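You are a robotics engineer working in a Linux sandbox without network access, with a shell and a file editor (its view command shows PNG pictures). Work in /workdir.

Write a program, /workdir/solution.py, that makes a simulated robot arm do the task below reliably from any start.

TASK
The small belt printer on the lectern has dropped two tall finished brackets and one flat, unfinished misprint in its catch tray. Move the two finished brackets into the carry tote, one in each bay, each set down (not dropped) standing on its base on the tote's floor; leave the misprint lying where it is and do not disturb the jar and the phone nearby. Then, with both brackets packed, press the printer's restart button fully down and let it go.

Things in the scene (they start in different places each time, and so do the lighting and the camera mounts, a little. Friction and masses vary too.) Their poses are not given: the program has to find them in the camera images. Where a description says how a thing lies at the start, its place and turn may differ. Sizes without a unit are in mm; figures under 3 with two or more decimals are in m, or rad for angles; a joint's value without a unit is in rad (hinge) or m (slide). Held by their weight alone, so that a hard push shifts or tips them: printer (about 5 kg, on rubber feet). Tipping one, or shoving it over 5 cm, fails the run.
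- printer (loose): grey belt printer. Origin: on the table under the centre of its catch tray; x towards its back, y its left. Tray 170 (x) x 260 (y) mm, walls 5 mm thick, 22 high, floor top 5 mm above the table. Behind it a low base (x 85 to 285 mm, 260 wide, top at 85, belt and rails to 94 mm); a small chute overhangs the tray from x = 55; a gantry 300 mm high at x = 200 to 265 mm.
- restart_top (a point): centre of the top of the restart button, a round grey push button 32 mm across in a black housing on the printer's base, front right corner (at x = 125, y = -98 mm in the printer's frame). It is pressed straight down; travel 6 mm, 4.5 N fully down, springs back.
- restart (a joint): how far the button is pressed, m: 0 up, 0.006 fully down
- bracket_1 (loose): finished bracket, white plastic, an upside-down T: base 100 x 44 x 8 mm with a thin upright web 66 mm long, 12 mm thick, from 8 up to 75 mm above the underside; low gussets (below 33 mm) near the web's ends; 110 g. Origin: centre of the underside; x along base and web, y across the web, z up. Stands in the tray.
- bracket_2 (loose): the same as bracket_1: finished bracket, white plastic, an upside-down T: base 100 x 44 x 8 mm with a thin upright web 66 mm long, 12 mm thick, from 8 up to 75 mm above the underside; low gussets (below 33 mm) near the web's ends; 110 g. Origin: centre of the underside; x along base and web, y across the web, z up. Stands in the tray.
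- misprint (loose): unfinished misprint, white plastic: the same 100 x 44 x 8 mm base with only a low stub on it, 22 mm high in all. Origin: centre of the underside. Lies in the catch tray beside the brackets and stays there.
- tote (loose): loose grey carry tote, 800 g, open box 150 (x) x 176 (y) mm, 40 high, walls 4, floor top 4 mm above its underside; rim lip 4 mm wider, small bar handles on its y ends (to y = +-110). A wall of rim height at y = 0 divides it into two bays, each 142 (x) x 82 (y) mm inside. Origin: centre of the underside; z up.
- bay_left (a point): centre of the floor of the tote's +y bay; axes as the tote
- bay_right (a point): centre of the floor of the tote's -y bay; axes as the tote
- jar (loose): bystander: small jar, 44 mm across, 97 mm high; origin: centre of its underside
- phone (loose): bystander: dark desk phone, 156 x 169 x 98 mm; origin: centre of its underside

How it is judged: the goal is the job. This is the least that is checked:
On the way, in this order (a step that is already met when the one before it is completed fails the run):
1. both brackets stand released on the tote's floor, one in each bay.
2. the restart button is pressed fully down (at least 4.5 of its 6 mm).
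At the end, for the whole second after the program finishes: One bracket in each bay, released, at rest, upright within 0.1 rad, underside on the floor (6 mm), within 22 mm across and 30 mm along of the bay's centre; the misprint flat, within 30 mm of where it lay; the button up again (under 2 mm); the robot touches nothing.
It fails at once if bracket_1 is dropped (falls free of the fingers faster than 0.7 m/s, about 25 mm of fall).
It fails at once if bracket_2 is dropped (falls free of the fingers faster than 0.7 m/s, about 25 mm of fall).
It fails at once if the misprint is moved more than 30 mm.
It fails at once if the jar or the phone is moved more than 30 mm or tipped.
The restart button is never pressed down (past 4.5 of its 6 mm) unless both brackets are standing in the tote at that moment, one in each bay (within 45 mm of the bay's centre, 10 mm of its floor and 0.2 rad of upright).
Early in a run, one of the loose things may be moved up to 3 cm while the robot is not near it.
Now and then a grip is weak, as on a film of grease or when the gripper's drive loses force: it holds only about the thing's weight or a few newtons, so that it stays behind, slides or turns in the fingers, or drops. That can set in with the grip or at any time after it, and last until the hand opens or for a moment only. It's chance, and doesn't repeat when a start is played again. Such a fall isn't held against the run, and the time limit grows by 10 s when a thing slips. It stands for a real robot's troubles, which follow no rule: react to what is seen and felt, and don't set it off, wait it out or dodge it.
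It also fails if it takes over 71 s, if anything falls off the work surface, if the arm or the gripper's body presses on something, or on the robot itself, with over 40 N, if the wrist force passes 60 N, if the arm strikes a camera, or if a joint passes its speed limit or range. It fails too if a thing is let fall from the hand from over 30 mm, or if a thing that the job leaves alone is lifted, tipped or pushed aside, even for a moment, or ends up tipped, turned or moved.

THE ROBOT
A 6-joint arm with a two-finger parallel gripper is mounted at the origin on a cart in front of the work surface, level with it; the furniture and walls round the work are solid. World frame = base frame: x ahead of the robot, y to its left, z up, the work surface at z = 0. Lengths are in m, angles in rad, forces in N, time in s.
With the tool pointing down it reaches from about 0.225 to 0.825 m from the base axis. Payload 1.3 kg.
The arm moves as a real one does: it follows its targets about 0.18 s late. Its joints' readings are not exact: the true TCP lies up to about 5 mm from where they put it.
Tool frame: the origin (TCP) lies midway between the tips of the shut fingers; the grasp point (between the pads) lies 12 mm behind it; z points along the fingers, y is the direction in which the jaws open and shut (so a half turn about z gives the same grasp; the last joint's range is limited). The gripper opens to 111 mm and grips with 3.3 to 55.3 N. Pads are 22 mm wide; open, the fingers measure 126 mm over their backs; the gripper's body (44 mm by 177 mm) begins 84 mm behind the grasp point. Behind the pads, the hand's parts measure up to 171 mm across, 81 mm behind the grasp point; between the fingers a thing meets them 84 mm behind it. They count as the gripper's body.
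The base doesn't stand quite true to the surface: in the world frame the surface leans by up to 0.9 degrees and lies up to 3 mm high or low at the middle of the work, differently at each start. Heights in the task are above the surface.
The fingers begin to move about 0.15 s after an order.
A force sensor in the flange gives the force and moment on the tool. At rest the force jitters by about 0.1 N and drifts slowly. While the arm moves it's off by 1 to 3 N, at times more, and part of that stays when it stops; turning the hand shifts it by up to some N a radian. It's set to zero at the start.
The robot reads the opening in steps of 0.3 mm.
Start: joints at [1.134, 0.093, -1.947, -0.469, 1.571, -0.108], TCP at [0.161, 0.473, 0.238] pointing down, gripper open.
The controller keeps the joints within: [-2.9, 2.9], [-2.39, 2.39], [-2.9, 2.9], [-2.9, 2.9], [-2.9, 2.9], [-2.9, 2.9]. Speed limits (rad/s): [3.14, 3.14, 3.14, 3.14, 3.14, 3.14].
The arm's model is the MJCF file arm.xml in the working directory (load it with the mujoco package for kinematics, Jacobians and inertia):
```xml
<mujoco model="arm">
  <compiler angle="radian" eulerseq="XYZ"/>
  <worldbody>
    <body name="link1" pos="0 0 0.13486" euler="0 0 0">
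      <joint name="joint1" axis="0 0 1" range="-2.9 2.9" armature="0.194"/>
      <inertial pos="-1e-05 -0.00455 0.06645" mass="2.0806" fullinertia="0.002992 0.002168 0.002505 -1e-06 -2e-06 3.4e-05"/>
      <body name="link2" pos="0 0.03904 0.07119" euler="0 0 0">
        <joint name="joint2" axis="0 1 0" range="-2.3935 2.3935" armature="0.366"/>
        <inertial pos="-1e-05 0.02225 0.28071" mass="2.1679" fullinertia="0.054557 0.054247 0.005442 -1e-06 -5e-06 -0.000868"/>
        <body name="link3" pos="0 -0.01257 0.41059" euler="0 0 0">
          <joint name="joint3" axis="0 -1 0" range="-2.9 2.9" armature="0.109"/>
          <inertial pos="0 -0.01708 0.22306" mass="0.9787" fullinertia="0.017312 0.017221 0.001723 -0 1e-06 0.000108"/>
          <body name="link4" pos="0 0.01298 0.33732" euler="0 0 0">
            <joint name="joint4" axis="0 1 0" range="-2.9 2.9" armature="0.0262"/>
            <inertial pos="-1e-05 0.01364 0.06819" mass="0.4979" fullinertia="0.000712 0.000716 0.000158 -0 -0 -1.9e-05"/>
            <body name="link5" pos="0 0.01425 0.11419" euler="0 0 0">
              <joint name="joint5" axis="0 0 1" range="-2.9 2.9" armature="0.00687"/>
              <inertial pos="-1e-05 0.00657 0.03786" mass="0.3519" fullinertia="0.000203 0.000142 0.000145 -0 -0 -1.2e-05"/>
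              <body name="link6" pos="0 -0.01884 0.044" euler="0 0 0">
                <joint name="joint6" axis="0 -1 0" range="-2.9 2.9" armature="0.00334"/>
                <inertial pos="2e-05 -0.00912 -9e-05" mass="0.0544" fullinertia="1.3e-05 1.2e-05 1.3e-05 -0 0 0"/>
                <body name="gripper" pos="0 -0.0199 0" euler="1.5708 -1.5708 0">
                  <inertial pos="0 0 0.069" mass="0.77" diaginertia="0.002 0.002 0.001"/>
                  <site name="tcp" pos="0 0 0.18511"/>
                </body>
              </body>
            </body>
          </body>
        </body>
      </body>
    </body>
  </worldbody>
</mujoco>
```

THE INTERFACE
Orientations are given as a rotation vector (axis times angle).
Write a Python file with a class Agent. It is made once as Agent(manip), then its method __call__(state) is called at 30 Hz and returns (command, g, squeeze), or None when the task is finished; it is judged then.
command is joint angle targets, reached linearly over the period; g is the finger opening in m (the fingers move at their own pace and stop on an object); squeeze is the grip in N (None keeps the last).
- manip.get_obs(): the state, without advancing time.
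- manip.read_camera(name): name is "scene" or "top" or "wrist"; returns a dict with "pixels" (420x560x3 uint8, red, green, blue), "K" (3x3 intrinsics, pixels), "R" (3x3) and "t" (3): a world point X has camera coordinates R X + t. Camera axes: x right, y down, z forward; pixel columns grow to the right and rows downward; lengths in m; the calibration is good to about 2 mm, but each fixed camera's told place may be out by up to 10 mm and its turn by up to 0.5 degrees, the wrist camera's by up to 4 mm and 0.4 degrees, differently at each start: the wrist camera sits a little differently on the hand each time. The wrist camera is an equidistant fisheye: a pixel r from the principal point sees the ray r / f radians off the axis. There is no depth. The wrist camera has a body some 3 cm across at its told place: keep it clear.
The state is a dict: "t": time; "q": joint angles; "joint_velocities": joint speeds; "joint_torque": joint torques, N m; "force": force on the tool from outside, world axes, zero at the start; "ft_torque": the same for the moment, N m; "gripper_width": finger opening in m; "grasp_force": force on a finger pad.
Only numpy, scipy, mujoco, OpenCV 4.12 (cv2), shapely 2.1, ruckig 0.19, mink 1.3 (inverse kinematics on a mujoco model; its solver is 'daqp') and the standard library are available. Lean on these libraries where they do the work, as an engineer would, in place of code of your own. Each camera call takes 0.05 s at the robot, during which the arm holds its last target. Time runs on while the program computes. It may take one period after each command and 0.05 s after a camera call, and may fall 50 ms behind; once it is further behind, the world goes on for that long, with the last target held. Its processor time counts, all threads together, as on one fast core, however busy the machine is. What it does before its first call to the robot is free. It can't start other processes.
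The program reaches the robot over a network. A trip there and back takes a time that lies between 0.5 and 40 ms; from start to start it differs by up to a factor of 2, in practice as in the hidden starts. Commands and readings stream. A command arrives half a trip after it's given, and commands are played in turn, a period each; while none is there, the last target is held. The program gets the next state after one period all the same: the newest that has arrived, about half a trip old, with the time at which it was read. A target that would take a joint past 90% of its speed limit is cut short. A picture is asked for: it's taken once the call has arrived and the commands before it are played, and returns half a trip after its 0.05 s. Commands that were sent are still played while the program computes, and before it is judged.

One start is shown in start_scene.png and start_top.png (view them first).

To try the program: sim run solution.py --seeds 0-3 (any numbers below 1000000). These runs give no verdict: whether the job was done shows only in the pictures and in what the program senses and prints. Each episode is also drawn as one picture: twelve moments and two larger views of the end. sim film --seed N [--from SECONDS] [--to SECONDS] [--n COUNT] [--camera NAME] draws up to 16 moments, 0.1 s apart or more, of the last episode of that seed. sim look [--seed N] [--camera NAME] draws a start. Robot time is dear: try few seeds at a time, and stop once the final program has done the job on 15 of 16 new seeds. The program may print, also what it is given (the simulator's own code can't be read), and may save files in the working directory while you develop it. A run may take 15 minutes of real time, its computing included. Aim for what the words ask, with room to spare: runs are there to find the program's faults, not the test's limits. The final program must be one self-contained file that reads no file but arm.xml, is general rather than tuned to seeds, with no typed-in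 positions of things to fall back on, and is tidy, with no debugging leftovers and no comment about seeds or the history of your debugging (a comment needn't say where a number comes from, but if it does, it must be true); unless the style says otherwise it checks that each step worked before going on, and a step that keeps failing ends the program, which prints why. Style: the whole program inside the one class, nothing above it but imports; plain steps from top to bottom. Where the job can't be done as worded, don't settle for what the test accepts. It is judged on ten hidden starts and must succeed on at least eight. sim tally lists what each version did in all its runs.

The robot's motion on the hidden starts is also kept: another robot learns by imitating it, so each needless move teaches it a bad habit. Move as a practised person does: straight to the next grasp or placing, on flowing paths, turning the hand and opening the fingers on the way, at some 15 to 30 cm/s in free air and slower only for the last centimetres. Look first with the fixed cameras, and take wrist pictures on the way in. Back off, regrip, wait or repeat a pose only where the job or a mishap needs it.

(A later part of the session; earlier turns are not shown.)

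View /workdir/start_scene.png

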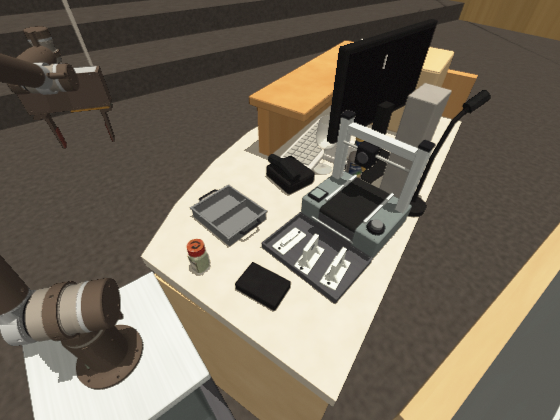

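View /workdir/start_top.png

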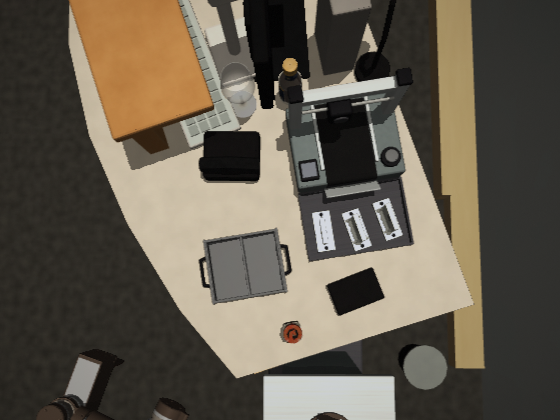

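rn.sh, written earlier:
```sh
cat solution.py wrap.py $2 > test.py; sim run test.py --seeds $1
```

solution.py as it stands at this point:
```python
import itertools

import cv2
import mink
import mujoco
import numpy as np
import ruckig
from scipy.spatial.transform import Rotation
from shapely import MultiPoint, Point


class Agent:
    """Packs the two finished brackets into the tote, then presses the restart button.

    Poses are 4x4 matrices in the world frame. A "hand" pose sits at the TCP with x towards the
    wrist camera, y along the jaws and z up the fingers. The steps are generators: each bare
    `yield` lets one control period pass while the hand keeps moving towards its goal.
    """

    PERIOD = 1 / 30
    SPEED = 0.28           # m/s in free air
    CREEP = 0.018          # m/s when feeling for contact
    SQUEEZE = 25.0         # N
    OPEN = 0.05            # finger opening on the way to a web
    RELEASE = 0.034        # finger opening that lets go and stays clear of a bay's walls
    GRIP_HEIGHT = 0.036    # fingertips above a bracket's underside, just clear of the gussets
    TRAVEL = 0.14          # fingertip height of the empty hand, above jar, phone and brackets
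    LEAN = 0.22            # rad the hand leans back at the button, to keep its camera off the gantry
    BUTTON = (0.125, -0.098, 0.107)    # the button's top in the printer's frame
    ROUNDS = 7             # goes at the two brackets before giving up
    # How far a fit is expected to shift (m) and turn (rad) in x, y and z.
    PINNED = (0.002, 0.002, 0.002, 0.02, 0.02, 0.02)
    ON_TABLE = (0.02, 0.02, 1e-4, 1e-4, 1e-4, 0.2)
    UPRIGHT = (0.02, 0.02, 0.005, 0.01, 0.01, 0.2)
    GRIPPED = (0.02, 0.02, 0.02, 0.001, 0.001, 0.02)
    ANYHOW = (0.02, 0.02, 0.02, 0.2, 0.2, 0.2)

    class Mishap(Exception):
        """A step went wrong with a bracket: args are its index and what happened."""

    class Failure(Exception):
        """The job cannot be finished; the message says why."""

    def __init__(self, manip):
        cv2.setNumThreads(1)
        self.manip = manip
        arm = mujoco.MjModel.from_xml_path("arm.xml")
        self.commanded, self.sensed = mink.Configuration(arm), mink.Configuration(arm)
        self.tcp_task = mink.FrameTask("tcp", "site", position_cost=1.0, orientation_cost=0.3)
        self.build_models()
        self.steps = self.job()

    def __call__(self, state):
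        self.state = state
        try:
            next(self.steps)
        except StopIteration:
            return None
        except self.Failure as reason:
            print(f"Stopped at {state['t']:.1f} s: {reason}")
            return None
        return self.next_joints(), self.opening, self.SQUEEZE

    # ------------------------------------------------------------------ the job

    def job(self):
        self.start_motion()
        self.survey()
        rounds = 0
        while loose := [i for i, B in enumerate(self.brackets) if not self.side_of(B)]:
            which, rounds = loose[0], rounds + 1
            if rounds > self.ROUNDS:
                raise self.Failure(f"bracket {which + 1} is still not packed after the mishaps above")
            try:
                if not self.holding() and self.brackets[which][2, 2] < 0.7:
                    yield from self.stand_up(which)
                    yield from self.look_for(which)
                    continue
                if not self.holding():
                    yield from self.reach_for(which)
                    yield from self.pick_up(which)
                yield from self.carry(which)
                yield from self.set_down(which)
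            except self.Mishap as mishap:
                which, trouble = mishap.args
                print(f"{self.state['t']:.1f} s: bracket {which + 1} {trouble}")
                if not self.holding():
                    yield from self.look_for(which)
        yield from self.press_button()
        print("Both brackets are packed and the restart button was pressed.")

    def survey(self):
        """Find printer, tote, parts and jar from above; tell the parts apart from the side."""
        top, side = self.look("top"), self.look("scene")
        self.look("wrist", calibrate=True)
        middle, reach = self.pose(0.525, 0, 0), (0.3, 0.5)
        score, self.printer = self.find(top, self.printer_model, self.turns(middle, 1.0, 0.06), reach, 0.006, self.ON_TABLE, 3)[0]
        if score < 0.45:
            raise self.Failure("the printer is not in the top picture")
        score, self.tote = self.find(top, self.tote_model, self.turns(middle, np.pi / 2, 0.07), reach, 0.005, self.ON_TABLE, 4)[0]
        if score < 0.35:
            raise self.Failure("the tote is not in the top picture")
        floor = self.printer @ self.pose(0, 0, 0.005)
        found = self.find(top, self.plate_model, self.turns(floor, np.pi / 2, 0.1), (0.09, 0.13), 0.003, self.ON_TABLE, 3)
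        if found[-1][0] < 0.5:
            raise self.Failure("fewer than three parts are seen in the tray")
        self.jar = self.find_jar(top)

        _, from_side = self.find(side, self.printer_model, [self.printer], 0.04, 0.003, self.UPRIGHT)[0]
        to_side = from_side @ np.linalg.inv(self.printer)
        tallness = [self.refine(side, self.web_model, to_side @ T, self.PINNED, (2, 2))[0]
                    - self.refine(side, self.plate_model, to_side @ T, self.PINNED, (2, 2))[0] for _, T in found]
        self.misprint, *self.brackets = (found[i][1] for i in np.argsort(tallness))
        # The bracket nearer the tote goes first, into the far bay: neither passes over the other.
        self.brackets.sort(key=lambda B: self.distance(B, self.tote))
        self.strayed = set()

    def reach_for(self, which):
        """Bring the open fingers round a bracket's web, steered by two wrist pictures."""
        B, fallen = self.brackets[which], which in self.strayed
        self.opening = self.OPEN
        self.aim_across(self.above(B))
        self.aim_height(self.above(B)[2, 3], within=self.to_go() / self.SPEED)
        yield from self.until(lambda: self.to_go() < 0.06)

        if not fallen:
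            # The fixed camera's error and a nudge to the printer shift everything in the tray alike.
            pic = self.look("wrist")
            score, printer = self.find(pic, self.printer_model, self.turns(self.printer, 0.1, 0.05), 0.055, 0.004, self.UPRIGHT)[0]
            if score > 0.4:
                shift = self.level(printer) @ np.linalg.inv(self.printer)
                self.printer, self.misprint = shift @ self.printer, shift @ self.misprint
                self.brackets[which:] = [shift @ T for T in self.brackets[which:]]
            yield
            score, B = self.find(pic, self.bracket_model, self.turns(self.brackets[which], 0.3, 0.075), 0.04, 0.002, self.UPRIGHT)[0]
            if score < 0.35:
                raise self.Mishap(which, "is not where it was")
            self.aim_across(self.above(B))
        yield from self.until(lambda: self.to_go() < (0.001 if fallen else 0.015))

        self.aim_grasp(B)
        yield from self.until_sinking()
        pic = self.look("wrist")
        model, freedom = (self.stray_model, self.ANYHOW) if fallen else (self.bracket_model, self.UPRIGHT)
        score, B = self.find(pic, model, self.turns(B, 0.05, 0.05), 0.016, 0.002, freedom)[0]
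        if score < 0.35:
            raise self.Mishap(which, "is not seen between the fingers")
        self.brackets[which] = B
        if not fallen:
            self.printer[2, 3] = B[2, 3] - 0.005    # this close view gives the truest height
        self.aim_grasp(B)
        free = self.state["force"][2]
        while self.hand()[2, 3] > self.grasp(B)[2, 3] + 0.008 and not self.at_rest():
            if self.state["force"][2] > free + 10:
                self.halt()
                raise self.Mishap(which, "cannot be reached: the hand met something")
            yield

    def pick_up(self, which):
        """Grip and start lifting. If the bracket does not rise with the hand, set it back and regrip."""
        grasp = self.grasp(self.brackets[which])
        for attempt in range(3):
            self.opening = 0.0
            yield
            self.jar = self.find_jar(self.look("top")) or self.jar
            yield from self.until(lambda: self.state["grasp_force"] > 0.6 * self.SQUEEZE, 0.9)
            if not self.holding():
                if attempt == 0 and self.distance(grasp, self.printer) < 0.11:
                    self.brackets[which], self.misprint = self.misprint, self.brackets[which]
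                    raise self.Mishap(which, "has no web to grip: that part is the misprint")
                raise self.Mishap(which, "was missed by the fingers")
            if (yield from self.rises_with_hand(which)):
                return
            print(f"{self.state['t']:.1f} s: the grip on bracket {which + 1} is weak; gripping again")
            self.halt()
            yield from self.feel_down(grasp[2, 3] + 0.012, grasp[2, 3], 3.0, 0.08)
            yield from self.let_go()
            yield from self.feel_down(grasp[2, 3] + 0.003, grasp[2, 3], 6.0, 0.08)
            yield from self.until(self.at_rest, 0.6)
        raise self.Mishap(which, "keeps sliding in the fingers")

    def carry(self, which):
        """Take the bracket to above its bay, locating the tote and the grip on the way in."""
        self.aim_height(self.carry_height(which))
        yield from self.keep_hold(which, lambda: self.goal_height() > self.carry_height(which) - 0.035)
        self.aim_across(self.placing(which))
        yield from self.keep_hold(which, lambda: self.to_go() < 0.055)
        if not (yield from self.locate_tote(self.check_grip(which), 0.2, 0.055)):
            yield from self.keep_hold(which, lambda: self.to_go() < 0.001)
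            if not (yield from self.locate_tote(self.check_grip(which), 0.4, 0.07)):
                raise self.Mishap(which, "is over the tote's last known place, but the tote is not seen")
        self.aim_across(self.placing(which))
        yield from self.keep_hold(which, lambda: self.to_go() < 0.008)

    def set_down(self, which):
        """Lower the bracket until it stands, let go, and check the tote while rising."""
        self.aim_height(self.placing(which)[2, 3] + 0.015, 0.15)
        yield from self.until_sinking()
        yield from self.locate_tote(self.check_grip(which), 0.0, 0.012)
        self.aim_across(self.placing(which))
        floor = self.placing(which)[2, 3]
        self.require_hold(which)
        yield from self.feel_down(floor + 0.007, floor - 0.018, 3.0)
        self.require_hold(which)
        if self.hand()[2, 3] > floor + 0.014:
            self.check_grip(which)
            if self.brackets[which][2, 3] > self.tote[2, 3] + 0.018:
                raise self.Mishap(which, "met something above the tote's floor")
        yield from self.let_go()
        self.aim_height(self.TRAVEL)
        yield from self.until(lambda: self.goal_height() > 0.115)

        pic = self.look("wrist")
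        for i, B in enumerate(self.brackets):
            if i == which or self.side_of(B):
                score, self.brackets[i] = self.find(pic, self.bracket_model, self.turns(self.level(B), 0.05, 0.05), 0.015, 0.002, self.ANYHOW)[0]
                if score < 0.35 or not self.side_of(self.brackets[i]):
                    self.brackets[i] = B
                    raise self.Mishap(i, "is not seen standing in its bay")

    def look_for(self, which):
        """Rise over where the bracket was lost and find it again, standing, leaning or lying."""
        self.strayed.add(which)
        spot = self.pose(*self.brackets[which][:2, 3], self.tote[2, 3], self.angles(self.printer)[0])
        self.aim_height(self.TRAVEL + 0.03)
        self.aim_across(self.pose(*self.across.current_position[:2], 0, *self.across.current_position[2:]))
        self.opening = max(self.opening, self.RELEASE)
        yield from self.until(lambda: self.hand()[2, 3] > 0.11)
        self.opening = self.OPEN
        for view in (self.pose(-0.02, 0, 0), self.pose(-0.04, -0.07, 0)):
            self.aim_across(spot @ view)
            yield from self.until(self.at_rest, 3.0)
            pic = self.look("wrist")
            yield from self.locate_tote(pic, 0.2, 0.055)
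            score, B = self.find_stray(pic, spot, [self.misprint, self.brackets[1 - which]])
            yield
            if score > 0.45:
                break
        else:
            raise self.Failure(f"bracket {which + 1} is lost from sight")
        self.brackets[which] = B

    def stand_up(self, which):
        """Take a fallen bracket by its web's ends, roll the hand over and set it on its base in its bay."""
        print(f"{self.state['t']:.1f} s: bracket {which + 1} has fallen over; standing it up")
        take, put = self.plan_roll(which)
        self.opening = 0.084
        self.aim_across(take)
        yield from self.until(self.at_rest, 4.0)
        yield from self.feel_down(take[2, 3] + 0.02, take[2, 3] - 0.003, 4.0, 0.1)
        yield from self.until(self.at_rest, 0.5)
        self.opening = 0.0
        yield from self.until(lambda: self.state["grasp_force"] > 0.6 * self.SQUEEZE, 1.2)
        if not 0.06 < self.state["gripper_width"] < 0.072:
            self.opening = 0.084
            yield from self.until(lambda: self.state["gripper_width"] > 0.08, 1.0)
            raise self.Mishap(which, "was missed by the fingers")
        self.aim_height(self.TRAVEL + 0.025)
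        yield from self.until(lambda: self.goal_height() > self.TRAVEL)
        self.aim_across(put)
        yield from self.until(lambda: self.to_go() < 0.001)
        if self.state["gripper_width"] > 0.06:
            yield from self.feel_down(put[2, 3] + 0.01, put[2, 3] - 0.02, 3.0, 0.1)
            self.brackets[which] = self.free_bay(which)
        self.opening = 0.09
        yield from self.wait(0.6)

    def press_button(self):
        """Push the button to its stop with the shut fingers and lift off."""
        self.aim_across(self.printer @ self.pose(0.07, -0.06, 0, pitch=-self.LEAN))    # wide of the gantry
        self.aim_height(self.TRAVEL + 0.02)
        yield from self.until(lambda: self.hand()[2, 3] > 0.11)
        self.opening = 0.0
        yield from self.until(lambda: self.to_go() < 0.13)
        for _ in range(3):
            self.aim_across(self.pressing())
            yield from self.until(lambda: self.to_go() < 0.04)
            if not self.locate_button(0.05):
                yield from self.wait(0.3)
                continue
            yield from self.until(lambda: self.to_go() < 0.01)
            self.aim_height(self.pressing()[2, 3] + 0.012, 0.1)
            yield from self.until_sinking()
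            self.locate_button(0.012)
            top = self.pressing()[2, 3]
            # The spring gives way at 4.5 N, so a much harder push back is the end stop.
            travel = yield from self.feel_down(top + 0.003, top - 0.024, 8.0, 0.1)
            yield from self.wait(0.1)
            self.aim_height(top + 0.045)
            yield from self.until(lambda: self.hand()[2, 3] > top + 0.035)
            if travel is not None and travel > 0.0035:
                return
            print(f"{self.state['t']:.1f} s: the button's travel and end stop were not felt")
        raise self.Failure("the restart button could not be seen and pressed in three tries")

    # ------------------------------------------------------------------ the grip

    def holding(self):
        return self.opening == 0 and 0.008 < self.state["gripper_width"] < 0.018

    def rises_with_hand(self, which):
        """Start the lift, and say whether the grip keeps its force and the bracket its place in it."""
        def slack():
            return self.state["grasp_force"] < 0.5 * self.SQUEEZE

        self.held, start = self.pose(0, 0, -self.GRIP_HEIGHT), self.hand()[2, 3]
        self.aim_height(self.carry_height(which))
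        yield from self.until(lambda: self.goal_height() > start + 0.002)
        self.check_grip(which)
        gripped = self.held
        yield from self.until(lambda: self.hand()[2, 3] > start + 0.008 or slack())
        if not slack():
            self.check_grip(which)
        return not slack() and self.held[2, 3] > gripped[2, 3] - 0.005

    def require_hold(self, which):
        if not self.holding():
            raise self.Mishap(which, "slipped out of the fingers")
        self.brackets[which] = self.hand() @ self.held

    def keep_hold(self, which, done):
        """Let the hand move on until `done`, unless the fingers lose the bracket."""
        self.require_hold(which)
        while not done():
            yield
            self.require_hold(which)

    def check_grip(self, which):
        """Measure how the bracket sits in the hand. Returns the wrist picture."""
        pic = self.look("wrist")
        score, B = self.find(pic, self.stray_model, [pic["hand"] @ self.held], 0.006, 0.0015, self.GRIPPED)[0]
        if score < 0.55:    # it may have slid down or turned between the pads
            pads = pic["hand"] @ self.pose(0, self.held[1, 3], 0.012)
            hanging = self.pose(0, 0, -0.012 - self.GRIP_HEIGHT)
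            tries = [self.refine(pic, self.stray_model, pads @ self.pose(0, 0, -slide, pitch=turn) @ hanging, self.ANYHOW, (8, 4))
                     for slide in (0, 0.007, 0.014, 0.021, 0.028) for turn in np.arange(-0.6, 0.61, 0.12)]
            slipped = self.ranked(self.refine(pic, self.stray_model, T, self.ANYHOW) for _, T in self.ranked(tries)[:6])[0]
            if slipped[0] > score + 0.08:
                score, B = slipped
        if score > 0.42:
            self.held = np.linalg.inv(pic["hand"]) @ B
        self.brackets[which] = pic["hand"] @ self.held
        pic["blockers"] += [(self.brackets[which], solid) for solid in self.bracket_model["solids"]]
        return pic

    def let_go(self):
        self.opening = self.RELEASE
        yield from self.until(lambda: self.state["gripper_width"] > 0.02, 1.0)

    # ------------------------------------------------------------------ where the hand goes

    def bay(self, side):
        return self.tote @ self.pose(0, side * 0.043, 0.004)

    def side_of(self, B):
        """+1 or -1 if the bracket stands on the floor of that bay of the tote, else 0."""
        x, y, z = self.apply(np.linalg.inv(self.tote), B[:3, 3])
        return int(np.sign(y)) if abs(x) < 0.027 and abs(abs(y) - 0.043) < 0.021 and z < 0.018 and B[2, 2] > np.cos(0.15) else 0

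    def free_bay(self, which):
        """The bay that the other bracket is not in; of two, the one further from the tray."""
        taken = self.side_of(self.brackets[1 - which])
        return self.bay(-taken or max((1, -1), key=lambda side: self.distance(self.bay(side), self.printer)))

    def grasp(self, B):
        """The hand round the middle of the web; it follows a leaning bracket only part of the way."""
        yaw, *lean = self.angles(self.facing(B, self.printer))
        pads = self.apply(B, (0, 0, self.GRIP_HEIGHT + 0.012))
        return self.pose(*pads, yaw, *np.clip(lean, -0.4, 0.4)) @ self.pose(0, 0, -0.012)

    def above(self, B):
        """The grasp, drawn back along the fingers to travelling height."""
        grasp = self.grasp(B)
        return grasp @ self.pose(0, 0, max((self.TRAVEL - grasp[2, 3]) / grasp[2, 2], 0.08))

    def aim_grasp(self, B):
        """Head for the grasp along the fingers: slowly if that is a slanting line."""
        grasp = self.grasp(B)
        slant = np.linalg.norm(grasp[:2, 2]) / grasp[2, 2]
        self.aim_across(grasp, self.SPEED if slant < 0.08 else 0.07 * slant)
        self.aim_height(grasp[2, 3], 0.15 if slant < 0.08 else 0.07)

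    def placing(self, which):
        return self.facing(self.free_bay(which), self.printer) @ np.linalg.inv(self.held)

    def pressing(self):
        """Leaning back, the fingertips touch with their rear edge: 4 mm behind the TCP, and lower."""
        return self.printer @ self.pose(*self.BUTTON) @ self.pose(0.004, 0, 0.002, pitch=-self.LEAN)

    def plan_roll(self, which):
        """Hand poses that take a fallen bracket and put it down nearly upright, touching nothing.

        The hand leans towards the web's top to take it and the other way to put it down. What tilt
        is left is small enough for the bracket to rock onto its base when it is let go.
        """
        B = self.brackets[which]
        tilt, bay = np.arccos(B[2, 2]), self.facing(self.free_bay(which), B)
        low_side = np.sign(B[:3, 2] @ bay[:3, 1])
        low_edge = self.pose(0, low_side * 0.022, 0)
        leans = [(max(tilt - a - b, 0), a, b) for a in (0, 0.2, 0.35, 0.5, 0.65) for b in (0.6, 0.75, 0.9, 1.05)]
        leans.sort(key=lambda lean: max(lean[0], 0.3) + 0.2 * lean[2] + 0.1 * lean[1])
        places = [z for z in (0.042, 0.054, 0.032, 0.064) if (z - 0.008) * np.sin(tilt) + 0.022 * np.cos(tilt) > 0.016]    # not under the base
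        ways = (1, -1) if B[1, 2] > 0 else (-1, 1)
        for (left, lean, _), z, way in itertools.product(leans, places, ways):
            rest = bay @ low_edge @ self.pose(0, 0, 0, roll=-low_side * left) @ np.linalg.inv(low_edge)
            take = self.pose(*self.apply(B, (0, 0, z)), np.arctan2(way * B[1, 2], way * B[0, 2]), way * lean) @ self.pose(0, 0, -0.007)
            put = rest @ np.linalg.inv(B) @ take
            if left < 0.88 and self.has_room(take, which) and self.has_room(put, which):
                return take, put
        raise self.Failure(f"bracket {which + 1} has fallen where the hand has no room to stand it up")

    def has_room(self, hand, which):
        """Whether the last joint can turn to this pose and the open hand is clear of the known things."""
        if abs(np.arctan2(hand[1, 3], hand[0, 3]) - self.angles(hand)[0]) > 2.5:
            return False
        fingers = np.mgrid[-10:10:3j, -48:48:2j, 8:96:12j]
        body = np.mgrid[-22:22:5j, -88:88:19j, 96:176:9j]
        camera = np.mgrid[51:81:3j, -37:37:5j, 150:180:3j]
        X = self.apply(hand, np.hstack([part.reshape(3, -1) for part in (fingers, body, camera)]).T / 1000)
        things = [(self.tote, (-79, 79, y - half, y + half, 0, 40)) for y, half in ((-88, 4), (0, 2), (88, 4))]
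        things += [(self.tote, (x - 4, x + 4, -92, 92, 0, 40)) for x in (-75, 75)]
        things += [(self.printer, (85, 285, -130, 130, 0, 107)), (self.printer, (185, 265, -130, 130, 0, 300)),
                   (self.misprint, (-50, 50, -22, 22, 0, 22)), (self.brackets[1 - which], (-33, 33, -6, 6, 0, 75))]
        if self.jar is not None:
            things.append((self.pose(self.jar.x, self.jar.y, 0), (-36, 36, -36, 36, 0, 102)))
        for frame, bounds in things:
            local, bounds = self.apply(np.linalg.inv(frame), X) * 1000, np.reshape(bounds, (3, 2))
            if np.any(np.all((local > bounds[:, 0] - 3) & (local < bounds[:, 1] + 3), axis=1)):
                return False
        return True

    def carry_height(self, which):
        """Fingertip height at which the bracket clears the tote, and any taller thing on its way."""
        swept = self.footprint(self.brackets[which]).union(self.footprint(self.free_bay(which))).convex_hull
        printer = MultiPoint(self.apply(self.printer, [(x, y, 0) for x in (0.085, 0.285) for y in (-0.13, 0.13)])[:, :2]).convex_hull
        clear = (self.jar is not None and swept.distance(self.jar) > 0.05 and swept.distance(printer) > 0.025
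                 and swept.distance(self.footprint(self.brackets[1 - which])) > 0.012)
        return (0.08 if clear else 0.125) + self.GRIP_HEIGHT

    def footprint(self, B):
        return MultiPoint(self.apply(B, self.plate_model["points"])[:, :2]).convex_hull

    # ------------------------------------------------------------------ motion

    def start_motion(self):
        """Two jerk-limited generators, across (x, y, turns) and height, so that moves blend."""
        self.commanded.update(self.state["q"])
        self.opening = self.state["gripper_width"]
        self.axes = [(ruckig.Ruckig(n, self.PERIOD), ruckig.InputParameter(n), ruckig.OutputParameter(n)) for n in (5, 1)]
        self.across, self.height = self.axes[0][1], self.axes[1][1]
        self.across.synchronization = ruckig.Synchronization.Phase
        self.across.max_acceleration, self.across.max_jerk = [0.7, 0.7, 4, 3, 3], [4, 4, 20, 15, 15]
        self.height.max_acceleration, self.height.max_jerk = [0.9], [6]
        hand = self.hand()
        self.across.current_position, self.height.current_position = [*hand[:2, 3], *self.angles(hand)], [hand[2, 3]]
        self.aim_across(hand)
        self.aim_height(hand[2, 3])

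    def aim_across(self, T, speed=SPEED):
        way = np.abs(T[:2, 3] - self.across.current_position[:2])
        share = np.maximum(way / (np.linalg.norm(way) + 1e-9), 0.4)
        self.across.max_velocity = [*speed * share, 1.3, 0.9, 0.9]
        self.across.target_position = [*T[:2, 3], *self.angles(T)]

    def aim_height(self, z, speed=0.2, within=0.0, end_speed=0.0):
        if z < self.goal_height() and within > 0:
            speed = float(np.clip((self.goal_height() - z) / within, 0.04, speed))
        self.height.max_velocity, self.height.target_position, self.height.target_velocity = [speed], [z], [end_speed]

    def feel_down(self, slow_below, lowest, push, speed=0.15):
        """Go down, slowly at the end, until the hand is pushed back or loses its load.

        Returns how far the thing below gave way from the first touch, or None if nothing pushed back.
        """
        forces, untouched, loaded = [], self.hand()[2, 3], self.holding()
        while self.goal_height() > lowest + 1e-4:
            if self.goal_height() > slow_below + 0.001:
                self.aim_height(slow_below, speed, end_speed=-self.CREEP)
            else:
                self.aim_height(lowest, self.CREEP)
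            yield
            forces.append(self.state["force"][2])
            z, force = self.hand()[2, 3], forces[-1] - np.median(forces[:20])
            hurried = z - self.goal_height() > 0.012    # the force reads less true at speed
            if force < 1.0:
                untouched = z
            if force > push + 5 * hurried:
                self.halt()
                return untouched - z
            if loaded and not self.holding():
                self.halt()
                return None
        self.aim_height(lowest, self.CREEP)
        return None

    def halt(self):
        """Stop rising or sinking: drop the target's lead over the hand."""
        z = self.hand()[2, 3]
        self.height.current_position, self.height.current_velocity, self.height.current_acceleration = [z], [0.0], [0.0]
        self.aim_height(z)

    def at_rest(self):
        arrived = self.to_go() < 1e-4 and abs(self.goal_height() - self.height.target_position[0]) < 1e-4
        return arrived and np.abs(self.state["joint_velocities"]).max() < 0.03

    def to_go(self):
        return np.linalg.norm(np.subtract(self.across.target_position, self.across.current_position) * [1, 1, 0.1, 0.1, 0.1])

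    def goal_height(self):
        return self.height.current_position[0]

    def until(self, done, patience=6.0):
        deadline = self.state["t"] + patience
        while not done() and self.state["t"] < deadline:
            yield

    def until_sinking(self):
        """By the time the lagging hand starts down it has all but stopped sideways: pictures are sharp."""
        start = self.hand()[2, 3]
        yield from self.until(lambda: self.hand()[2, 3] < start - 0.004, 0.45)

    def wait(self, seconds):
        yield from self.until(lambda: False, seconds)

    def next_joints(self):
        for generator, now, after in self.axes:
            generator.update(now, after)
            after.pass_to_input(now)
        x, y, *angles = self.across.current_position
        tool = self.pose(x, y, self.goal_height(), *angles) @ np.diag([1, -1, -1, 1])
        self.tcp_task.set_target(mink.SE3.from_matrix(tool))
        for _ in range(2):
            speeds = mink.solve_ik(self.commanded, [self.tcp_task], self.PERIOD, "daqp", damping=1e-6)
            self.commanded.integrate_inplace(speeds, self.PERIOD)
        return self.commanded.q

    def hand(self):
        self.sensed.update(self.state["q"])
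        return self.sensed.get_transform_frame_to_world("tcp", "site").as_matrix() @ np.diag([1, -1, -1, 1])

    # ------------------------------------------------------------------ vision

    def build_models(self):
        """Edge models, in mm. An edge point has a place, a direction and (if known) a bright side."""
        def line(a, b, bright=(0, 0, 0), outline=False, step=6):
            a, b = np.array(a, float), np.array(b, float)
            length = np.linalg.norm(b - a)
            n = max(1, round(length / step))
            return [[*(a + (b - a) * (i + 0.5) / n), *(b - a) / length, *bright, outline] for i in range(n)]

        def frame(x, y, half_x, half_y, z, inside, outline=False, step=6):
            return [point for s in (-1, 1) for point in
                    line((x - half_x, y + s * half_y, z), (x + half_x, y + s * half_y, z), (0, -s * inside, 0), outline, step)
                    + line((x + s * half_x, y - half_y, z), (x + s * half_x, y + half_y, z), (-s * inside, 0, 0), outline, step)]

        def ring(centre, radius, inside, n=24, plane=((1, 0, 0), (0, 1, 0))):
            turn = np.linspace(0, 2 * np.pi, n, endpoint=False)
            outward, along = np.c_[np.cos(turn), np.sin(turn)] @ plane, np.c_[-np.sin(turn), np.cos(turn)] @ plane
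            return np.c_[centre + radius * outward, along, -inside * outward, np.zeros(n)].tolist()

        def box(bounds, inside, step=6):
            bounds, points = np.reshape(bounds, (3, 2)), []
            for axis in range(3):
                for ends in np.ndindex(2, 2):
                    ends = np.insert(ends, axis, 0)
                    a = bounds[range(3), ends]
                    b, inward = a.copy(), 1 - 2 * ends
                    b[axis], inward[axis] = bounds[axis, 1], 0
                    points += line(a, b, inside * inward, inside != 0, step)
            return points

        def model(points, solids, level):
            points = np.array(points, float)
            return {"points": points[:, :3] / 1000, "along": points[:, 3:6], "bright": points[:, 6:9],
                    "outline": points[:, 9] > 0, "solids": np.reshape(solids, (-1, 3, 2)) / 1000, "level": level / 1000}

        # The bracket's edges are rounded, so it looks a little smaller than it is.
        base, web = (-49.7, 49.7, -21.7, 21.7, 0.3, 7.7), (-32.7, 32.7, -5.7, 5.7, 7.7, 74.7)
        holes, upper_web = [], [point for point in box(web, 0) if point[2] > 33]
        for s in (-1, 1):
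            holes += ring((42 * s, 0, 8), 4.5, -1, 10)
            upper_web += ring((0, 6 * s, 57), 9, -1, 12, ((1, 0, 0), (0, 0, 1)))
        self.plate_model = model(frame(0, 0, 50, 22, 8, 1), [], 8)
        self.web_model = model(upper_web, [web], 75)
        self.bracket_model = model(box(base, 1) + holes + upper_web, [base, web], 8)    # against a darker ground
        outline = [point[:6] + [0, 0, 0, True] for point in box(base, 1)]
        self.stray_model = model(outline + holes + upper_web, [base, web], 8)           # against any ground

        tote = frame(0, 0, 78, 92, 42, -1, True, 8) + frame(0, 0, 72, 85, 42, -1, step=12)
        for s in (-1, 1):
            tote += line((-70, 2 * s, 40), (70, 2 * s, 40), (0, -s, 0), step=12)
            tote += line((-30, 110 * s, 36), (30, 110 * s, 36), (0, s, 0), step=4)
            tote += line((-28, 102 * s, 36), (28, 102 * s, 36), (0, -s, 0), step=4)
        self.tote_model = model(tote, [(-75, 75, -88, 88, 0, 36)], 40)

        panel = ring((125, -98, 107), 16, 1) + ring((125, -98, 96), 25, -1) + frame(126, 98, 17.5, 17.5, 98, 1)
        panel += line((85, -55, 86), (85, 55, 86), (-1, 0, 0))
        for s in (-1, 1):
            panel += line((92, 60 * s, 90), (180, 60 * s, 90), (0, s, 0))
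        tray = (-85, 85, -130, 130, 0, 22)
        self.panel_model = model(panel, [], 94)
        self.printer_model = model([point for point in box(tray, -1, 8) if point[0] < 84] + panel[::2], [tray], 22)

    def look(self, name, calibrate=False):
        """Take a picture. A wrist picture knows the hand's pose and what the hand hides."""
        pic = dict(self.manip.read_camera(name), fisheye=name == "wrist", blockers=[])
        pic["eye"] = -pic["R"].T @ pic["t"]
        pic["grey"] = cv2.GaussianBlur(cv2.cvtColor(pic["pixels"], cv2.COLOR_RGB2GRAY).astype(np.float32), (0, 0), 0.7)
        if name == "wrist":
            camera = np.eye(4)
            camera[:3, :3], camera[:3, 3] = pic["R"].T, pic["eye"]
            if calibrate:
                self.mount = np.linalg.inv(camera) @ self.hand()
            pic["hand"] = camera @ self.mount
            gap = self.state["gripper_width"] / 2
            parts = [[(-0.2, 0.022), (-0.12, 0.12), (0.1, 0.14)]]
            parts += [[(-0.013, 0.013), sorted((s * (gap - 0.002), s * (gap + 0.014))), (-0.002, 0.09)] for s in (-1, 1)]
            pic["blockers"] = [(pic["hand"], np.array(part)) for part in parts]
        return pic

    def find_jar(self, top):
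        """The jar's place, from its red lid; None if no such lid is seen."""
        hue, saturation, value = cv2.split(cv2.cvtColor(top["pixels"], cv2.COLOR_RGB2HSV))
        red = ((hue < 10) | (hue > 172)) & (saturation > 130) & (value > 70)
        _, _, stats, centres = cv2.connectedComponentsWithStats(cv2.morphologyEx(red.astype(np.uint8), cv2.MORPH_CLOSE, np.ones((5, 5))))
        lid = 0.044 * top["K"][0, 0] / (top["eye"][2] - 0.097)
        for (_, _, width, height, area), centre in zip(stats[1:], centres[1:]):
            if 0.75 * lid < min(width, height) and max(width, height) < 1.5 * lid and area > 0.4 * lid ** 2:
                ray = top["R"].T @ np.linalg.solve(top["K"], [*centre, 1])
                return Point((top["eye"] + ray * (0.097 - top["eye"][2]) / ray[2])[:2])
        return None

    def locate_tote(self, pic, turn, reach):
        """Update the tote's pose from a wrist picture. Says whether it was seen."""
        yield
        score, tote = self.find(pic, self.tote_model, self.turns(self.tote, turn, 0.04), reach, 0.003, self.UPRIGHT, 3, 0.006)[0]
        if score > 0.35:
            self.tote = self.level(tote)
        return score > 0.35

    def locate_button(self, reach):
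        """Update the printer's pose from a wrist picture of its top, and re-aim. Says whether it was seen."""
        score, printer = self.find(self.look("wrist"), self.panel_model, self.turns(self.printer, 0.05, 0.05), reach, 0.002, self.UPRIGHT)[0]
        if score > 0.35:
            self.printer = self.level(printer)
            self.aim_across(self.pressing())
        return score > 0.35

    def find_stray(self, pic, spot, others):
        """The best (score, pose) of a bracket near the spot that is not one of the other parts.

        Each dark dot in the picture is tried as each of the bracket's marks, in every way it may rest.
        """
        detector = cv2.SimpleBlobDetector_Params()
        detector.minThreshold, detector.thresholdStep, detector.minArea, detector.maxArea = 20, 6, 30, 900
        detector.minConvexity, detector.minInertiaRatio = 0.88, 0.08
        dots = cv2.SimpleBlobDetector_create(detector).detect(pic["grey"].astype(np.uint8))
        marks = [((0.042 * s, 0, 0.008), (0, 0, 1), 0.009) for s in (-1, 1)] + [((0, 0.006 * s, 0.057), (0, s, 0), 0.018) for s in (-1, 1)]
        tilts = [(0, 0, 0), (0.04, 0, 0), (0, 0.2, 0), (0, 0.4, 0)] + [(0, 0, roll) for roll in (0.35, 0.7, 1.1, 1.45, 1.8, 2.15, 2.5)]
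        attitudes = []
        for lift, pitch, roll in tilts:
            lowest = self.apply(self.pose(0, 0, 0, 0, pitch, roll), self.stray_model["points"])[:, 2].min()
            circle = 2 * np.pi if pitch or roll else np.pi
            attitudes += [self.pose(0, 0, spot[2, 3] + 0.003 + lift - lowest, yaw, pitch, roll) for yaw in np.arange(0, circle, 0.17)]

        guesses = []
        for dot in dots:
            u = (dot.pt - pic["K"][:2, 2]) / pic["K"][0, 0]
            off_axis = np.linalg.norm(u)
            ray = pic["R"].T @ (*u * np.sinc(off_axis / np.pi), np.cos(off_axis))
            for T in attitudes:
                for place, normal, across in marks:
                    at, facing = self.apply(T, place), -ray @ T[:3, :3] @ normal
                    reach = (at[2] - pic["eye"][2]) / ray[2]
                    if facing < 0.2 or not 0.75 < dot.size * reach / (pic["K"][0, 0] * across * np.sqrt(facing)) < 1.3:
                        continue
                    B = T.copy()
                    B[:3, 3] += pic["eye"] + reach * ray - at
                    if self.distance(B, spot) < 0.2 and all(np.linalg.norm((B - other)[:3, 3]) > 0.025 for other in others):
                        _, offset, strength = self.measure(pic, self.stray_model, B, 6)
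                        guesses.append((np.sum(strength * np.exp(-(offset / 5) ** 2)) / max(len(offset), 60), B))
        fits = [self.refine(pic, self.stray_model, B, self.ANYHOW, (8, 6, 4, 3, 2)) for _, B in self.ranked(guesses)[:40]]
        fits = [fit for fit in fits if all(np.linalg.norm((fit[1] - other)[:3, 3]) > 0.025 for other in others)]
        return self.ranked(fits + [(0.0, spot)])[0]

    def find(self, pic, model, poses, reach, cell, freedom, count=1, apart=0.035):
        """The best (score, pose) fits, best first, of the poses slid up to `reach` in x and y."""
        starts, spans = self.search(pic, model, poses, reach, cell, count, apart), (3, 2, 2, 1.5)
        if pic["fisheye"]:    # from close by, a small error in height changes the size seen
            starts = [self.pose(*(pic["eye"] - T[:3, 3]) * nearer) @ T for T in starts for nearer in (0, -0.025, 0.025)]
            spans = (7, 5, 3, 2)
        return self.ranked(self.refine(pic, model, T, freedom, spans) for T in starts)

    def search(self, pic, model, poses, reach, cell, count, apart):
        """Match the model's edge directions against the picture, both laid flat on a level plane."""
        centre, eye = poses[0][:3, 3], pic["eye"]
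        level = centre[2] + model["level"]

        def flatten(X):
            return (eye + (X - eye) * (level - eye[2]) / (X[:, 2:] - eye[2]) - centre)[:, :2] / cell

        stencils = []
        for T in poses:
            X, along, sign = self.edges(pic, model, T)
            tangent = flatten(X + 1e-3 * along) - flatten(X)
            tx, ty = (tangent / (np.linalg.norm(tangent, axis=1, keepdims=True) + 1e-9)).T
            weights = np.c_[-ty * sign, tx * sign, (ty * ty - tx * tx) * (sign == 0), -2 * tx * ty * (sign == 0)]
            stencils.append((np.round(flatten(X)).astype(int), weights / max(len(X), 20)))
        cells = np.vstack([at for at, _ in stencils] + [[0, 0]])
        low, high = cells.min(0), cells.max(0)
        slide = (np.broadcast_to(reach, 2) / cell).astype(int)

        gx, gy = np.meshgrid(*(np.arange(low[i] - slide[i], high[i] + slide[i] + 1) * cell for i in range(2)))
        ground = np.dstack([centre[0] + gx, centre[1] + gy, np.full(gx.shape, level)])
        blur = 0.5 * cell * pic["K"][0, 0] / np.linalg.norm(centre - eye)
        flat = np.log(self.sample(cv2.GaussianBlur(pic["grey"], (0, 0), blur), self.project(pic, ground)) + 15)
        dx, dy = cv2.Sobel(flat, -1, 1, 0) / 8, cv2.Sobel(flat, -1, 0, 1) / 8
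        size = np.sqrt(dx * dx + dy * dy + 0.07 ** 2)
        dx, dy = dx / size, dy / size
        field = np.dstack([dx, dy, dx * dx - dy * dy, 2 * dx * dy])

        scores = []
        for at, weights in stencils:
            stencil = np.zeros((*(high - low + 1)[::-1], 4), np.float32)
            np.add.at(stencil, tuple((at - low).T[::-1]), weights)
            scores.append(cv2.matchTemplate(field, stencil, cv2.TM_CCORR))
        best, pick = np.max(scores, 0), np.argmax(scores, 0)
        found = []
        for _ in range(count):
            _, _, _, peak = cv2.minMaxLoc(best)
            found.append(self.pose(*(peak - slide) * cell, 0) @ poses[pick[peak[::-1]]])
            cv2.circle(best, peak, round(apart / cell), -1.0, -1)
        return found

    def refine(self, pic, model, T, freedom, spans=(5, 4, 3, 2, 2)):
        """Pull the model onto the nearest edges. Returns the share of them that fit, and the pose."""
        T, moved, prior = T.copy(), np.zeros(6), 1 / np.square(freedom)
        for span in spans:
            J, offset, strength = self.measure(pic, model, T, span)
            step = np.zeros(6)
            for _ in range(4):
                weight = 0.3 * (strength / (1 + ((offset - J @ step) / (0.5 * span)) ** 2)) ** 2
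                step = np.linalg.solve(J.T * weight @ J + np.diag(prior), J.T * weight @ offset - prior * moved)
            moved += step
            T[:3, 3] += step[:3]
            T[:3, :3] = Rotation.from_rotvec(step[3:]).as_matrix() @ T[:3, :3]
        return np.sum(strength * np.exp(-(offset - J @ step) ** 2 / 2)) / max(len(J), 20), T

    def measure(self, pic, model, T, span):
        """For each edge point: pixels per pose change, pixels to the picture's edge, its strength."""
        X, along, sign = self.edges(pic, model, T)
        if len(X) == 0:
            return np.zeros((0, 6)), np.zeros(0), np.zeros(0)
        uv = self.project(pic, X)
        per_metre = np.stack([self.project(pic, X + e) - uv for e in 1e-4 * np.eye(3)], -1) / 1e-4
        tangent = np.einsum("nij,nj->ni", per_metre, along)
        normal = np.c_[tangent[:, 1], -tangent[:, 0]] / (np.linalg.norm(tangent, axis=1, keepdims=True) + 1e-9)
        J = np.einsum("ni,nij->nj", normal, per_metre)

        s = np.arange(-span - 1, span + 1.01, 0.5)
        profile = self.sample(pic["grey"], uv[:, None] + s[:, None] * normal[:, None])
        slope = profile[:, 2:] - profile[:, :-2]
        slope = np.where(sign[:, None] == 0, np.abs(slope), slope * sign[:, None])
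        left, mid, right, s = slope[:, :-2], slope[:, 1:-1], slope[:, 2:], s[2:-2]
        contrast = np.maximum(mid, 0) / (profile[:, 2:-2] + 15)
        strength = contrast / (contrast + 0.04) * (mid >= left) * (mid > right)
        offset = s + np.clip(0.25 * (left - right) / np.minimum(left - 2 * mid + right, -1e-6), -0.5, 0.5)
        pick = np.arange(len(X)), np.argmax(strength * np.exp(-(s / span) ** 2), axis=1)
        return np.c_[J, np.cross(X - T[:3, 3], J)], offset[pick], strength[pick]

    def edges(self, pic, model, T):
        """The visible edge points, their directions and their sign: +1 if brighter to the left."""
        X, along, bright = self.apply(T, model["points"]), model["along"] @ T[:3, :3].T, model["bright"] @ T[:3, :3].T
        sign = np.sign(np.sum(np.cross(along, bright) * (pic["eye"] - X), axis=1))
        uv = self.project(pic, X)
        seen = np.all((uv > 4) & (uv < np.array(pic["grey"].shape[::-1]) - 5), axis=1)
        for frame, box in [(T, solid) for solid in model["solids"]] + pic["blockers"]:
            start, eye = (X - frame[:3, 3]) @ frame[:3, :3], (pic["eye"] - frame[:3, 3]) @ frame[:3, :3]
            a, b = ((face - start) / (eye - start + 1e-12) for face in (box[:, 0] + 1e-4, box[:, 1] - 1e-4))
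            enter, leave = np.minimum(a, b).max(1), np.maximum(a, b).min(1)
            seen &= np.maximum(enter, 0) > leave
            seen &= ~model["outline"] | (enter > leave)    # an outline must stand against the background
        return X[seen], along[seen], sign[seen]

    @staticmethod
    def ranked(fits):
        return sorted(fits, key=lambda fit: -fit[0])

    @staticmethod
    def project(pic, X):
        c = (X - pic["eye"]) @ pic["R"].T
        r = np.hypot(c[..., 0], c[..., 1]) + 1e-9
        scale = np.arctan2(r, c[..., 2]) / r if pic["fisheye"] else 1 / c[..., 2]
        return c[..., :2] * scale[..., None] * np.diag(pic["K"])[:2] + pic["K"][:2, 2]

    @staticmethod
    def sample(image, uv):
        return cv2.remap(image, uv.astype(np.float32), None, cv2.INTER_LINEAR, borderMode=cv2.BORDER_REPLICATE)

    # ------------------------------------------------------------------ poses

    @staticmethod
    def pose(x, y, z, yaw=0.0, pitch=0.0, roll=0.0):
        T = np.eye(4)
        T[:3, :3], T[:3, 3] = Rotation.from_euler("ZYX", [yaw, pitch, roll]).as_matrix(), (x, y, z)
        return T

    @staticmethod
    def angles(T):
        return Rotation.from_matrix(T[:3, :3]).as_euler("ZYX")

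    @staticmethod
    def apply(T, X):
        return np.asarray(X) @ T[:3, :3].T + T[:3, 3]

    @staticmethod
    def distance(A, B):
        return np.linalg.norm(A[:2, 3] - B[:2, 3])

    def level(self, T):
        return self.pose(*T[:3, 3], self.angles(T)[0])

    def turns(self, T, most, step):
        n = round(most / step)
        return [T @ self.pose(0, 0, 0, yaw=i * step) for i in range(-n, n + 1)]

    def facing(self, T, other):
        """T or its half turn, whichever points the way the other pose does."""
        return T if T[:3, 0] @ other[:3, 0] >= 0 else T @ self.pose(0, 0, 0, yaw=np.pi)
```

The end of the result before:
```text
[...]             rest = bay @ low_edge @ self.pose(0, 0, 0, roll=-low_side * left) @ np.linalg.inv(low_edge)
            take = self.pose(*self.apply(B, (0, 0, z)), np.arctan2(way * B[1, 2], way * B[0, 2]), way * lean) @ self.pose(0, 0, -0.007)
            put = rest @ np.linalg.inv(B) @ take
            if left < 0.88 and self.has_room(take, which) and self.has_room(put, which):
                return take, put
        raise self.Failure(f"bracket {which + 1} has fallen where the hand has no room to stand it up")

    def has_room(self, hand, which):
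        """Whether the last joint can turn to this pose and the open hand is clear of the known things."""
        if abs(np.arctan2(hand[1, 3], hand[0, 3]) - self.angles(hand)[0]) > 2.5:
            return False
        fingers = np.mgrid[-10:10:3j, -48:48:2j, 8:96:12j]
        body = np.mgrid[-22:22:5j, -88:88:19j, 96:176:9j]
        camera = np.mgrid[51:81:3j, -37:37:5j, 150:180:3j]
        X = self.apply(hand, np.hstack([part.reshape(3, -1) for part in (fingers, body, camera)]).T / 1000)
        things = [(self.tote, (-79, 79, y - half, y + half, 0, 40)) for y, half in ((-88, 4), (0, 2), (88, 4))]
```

```bash
cd /workdir; python - <<'E'
s=open('solution.py').read()
def rep(a,b):
    global s
    assert s.count(a)==1,(s.count(a),a); s=s.replace(a,b)
rep('''        middle, reach = self.pose(0.525, 0, 0), (0.3, 0.5)
        score, self.printer = self.find(top, self.printer_model, self.turns(middle, 1.0, 0.06), reach, 0.006, self.ON_TABLE, 3)[0]
''','''        middle, reach = self.pose(0.525, 0, 0), (0.3, 0.5)    # all that the arm reaches ahead of it
        poses = self.turns(middle, 1.0, 0.06)
        score, self.printer = self.find(top, self.printer_model, poses, reach, 0.006, self.ON_TABLE, 3)[0]
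''')
rep('''        score, self.tote = self.find(top, self.tote_model, self.turns(middle, np.pi / 2, 0.07), reach,''','''        poses = self.turns(middle, np.pi / 2, 0.07)
        score, self.tote = self.find(top, self.tote_model, poses, reach,''')
rep('''        floor = self.printer @ self.pose(0, 0, 0.005)
        found = self.find(top, self.plate_model, self.turns(floor, np.pi / 2, 0.1), (0.09''','''        poses = self.turns(self.printer @ self.pose(0, 0, 0.005), np.pi / 2, 0.1)
        found = self.find(top, self.plate_model, poses, (0.09''')
rep('''        _, from_side =''','''        # From the side a bracket shows its web, which hides part of its base; the misprint does not.
        _, from_side =''')
rep('''        self.strayed = set()''','''        self.strayed = set()    # brackets last found after a mishap, perhaps outside the tray''')
rep('''            score, printer = self.find(pic, self.printer_model, self.turns(self.printer, 0.1, 0.05), 0.055''','''            poses = self.turns(self.printer, 0.1, 0.05)
            score, printer = self.find(pic, self.printer_model, poses, 0.055''')
rep('''            score, B = self.find(pic, self.bracket_model, self.turns(self.brackets[which], 0.3, 0.075), 0.04''','''            poses = self.turns(self.brackets[which], 0.3, 0.075)
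            score, B = self.find(pic, self.bracket_model, poses, 0.04''')
s=s.replace("B, fallen = ","B, strayed = ").replace("if not fallen:","if not strayed:").replace("if fallen else","if strayed else")
rep('''                score, self.brackets[i] = self.find(pic, self.bracket_model, self.turns(self.level(B), 0.05, 0.05), 0.015, 0.002, self.ANYHOW)[0]
                if score < 0.35 or not self.side_of(self.brackets[i]):
                    self.brackets[i] = B
                    raise self.Mishap(i, "is not seen standing in its bay")
''','''                poses = self.turns(self.level(B), 0.05, 0.05)
                score, seen = self.find(pic, self.bracket_model, poses, 0.015, 0.002, self.ANYHOW)[0]
                if score < 0.35 or not self.side_of(seen):
                    raise self.Mishap(i, "is not seen standing in its bay")
                self.brackets[i] = seen
''')
rep('''            tries = [self.refine(pic, self.stray_model, pads @ self.pose(0, 0, -slide, pitch=turn) @ hanging, self.ANYHOW, (8, 4))
                     for slide in (0, 0.007, 0.014, 0.021, 0.028) for turn in np.arange(-0.6, 0.61, 0.12)]
            slipped = self.ranked(self.refine(pic, self.stray_model, T, self.ANYHOW) for _, T in self.ranked(tries)[:6])[0]
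''','''            poses = [pads @ self.pose(0, 0, -slide, pitch=turn) @ hanging
                     for slide in (0, 0.007, 0.014, 0.021, 0.028) for turn in np.arange(-0.6, 0.61, 0.12)]
            rough = self.ranked(self.refine(pic, self.stray_model, T, self.ANYHOW, (8, 4)) for T in poses)
            slipped = self.ranked(self.refine(pic, self.stray_model, T, self.ANYHOW) for _, T in rough[:6])[0]
''')
rep("if score < 0.55:    # it may","if score < 0.48:    # it may")
rep('''        return int(np.sign(y)) if abs(x) < 0.027 and abs(abs(y) - 0.043) < 0.021 and z < 0.018 and B[2, 2] > np.cos(0.15) else 0
''','''        inside = abs(x) < 0.027 and abs(abs(y) - 0.043) < 0.021 and z < 0.018
        return int(np.sign(y)) if inside and B[2, 2] > np.cos(0.15) else 0
''')
rep('''        places = [z for z in (0.042, 0.054, 0.032, 0.064) if (z - 0.008) * np.sin(tilt) + 0.022 * np.cos(tilt) > 0.016]    # not under the base
''','''        # Places up the web that the base does not overhang.
        places = [z for z in (0.042, 0.054, 0.032, 0.064) if (z - 0.008) * np.sin(tilt) + 0.022 * np.cos(tilt) > 0.016]
''')
rep('''            take = self.pose(*self.apply(B, (0, 0, z)), np.arctan2(way * B[1, 2], way * B[0, 2]), way * lean) @ self.pose(0, 0, -0.007)
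''','''            yaw = np.arctan2(way * B[1, 2], way * B[0, 2])
            take = self.pose(*self.apply(B, (0, 0, z)), yaw, way * lean) @ self.pose(0, 0, -0.007)
''')
rep('''What tilt
        is left is small enough for the bracket to rock onto its base when it is let go.''','''With little
        tilt left the bracket rocks onto its base when let go; with more it leans on the bay's wall,
        and the next round takes it from there.''')
rep('''        printer = MultiPoint(self.apply(self.printer, [(x, y, 0) for x in (0.085, 0.285) for y in (-0.13, 0.13)])[:, :2]).convex_hull
''','''        base = self.apply(self.printer, [(x, y, 0) for x in (0.085, 0.285) for y in (-0.13, 0.13)])
        printer = MultiPoint(base[:, :2]).convex_hull
''')
rep('''        self.axes = [(ruckig.Ruckig(n, self.PERIOD), ruckig.InputParameter(n), ruckig.OutputParameter(n)) for n in (5, 1)]
''','''        self.axes = [(ruckig.Ruckig(n, self.PERIOD), ruckig.InputParameter(n), ruckig.OutputParameter(n))
                     for n in (5, 1)]
''')
rep('''within=0.0, end_speed=0.0):
''','''within=0.0, end_speed=0.0):
        """Head for a height; a descent is spread over `within` seconds if that is given."""
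''')
rep('''    def to_go(self):
''','''    def to_go(self):
        """What is left of the move across, a radian of turn counting as 0.1 m."""
''')
rep('''        _, _, stats, centres = cv2.connectedComponentsWithStats(cv2.morphologyEx(red.astype(np.uint8), cv2.MORPH_CLOSE, np.ones((5, 5))))
''','''        red = cv2.morphologyEx(red.astype(np.uint8), cv2.MORPH_CLOSE, np.ones((5, 5)))
        _, _, stats, centres = cv2.connectedComponentsWithStats(red)
''')
rep('''        score, tote = self.find(pic, self.tote_model, self.turns(self.tote, turn, 0.04), reach''','''        poses = self.turns(self.tote, turn, 0.04)
        score, tote = self.find(pic, self.tote_model, poses, reach''')
rep('''        score, printer = self.find(self.look("wrist"), self.panel_model, self.turns(self.printer, 0.05, 0.05), reach''','''        poses = self.turns(self.printer, 0.05, 0.05)
        score, printer = self.find(self.look("wrist"), self.panel_model, poses, reach''')
rep('''        marks = [((0.042 * s, 0, 0.008), (0, 0, 1), 0.009) for s in (-1, 1)] + [((0, 0.006 * s, 0.057), (0, s, 0), 0.018) for s in (-1, 1)]
        tilts = [(0, 0, 0), (0.04, 0, 0), (0, 0.2, 0), (0, 0.4, 0)] + [(0, 0, roll) for roll in (0.35, 0.7, 1.1, 1.45, 1.8, 2.15, 2.5)]
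''','''        marks = [((0.042 * s, 0, 0.008), (0, 0, 1), 0.009) for s in (-1, 1)]     # place, normal, size: the holes
        marks += [((0, 0.006 * s, 0.057), (0, s, 0), 0.018) for s in (-1, 1)]    # and the discs on the web
        tilts = [(0, 0, 0), (0.04, 0, 0), (0, 0.2, 0), (0, 0.4, 0)]              # lift, pitch, roll
        tilts += [(0, 0, roll) for roll in (0.35, 0.7, 1.1, 1.45, 1.8, 2.15, 2.5)]
''')
rep('''            attitudes += [self.pose(0, 0, spot[2, 3] + 0.003 + lift - lowest, yaw, pitch, roll) for yaw in np.arange(0, circle, 0.17)]

''','''            z = spot[2, 3] + 0.003 + lift - lowest
            attitudes += [self.pose(0, 0, z, yaw, pitch, roll) for yaw in np.arange(0, circle, 0.17)]

        def possible(B):
            return self.distance(B, spot) < 0.2 and all(np.linalg.norm((B - T)[:3, 3]) > 0.025 for T in others)

''')
rep("if self.distance(B, spot) < 0.2 and all(np.linalg.norm((B - other)[:3, 3]) > 0.025 for other in others):","if possible(B):")
rep('''        fits = [fit for fit in fits if all(np.linalg.norm((fit[1] - other)[:3, 3]) > 0.025 for other in others)]
        return self.ranked(fits + [(0.0, spot)])[0]''','''        return self.ranked([fit for fit in fits if possible(fit[1])] + [(0.0, spot)])[0]''')
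rep('''            return [point for s in (-1, 1) for point in
                    line((x - half_x, y + s * half_y, z), (x + half_x, y + s * half_y, z), (0, -s * inside, 0), outline, step)
                    + line((x + s * half_x, y - half_y, z), (x + s * half_x, y + half_y, z), (-s * inside, 0, 0), outline, step)]
''','''            points = []
            for s in (-1, 1):
                edge_x, edge_y = x + s * half_x, y + s * half_y
                points += line((x - half_x, edge_y, z), (x + half_x, edge_y, z), (0, -s * inside, 0), outline, step)
                points += line((edge_x, y - half_y, z), (edge_x, y + half_y, z), (-s * inside, 0, 0), outline, step)
            return points
''')
rep('''An edge point has a place, a direction and (if known) a bright side."""''','''An edge point has a place, a direction and (if known) a bright side.

        `inside` is +1 for a shape brighter than its surroundings, -1 for a darker one, 0 if unknown.
        Outline points count only where they stand against the background. Solids hide edges.
        """''')
rep('''        pic["grey"] = cv2.GaussianBlur(cv2.cvtColor(pic["pixels"], cv2.COLOR_RGB2GRAY).astype(np.float32), (0, 0), 0.7)
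''','''        grey = cv2.cvtColor(pic["pixels"], cv2.COLOR_RGB2GRAY).astype(np.float32)
        pic["grey"] = cv2.GaussianBlur(grey, (0, 0), 0.7)
''')
open('solution.py','w').write(s)
E
awk 'length>122{print FILENAME": "FNR": "length}' solution.py; wc -l solution.py; sh rn.sh 15,19,21,22 | grep -v drawn; sh rn.sh 12 inj1.py
```

```text
solution.py: 522: 125
860 solution.py
seed 15: ran (26.23 s, 0.45 s of it while the program computed)
  peaks (forces smoothed over 0.04 s; joint_speed as a share of its limit): {'wrist_N': 27.3, 'joint_speed': 0.32}
  printed:
    16.8 s: bracket 2 met something above the tote's floor
    Both brackets are packed and the restart button was pressed.
    r_1799217261477325174.pkl in tote: [[0.7, 39.0, 8.1], [3.0, -42.3, 7.0]]
seed 19: ran (21.38 s, 0.47 s of it while the program computed)
  peaks (forces smoothed over 0.04 s; joint_speed as a share of its limit): {'wrist_N': 15.16, 'joint_speed': 0.24}
  printed:
    Both brackets are packed and the restart button was pressed.
    r_1799217242892241595.pkl in tote: [[-0.1, 47.1, 8.7], [1.7, -40.5, 8.6]]
seed 21: ran (22.66 s, 0.47 s of it while the program computed)
  peaks (forces smoothed over 0.04 s; joint_speed as a share of its limit): {'wrist_N': 15.1, 'joint_speed': 0.22}
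  printed:
    Both brackets are packed and the restart button was pressed.
    r_1799217233318493102.pkl in tote: [[0.5, 45.6, 4.2], [2.4, -42.9, 4.5]]
seed 22: ran (22.12 s, 0.55 s of it while the program computed)
  peaks (forces smoothed over 0.04 s; joint_speed as a share of its limit): {'wrist_N': 15.28, 'joint_speed': 0.23}
  printed:
    Both brackets are packed and the restart button was pressed.
    r_1799217237551837459.pkl in tote: [[2.1, 44.6, 4.3], [3.9, -43.2, 5.5]]
4 run
seed 12: ran (35.92 s, 1.24 s of it while the program computed)
  peaks (forces smoothed over 0.04 s; joint_speed as a share of its limit): {'wrist_N': 14.93, 'joint_speed': 0.49}
  printed:
    inject 6.24 0.92 0.116
    6.8 s: bracket 1 slipped out of the fingers
    8.9 s: bracket 1 has fallen over; standing it up
    Both brackets are packed and the restart button was pressed.
    r_1799217314094923515.pkl in tote: [[0.9, 44.7, 4.2], [3.1, -43.3, 5.1]]
seed 12 drawn, picture: /workdir/pics/film_57_12.png
1 run
```

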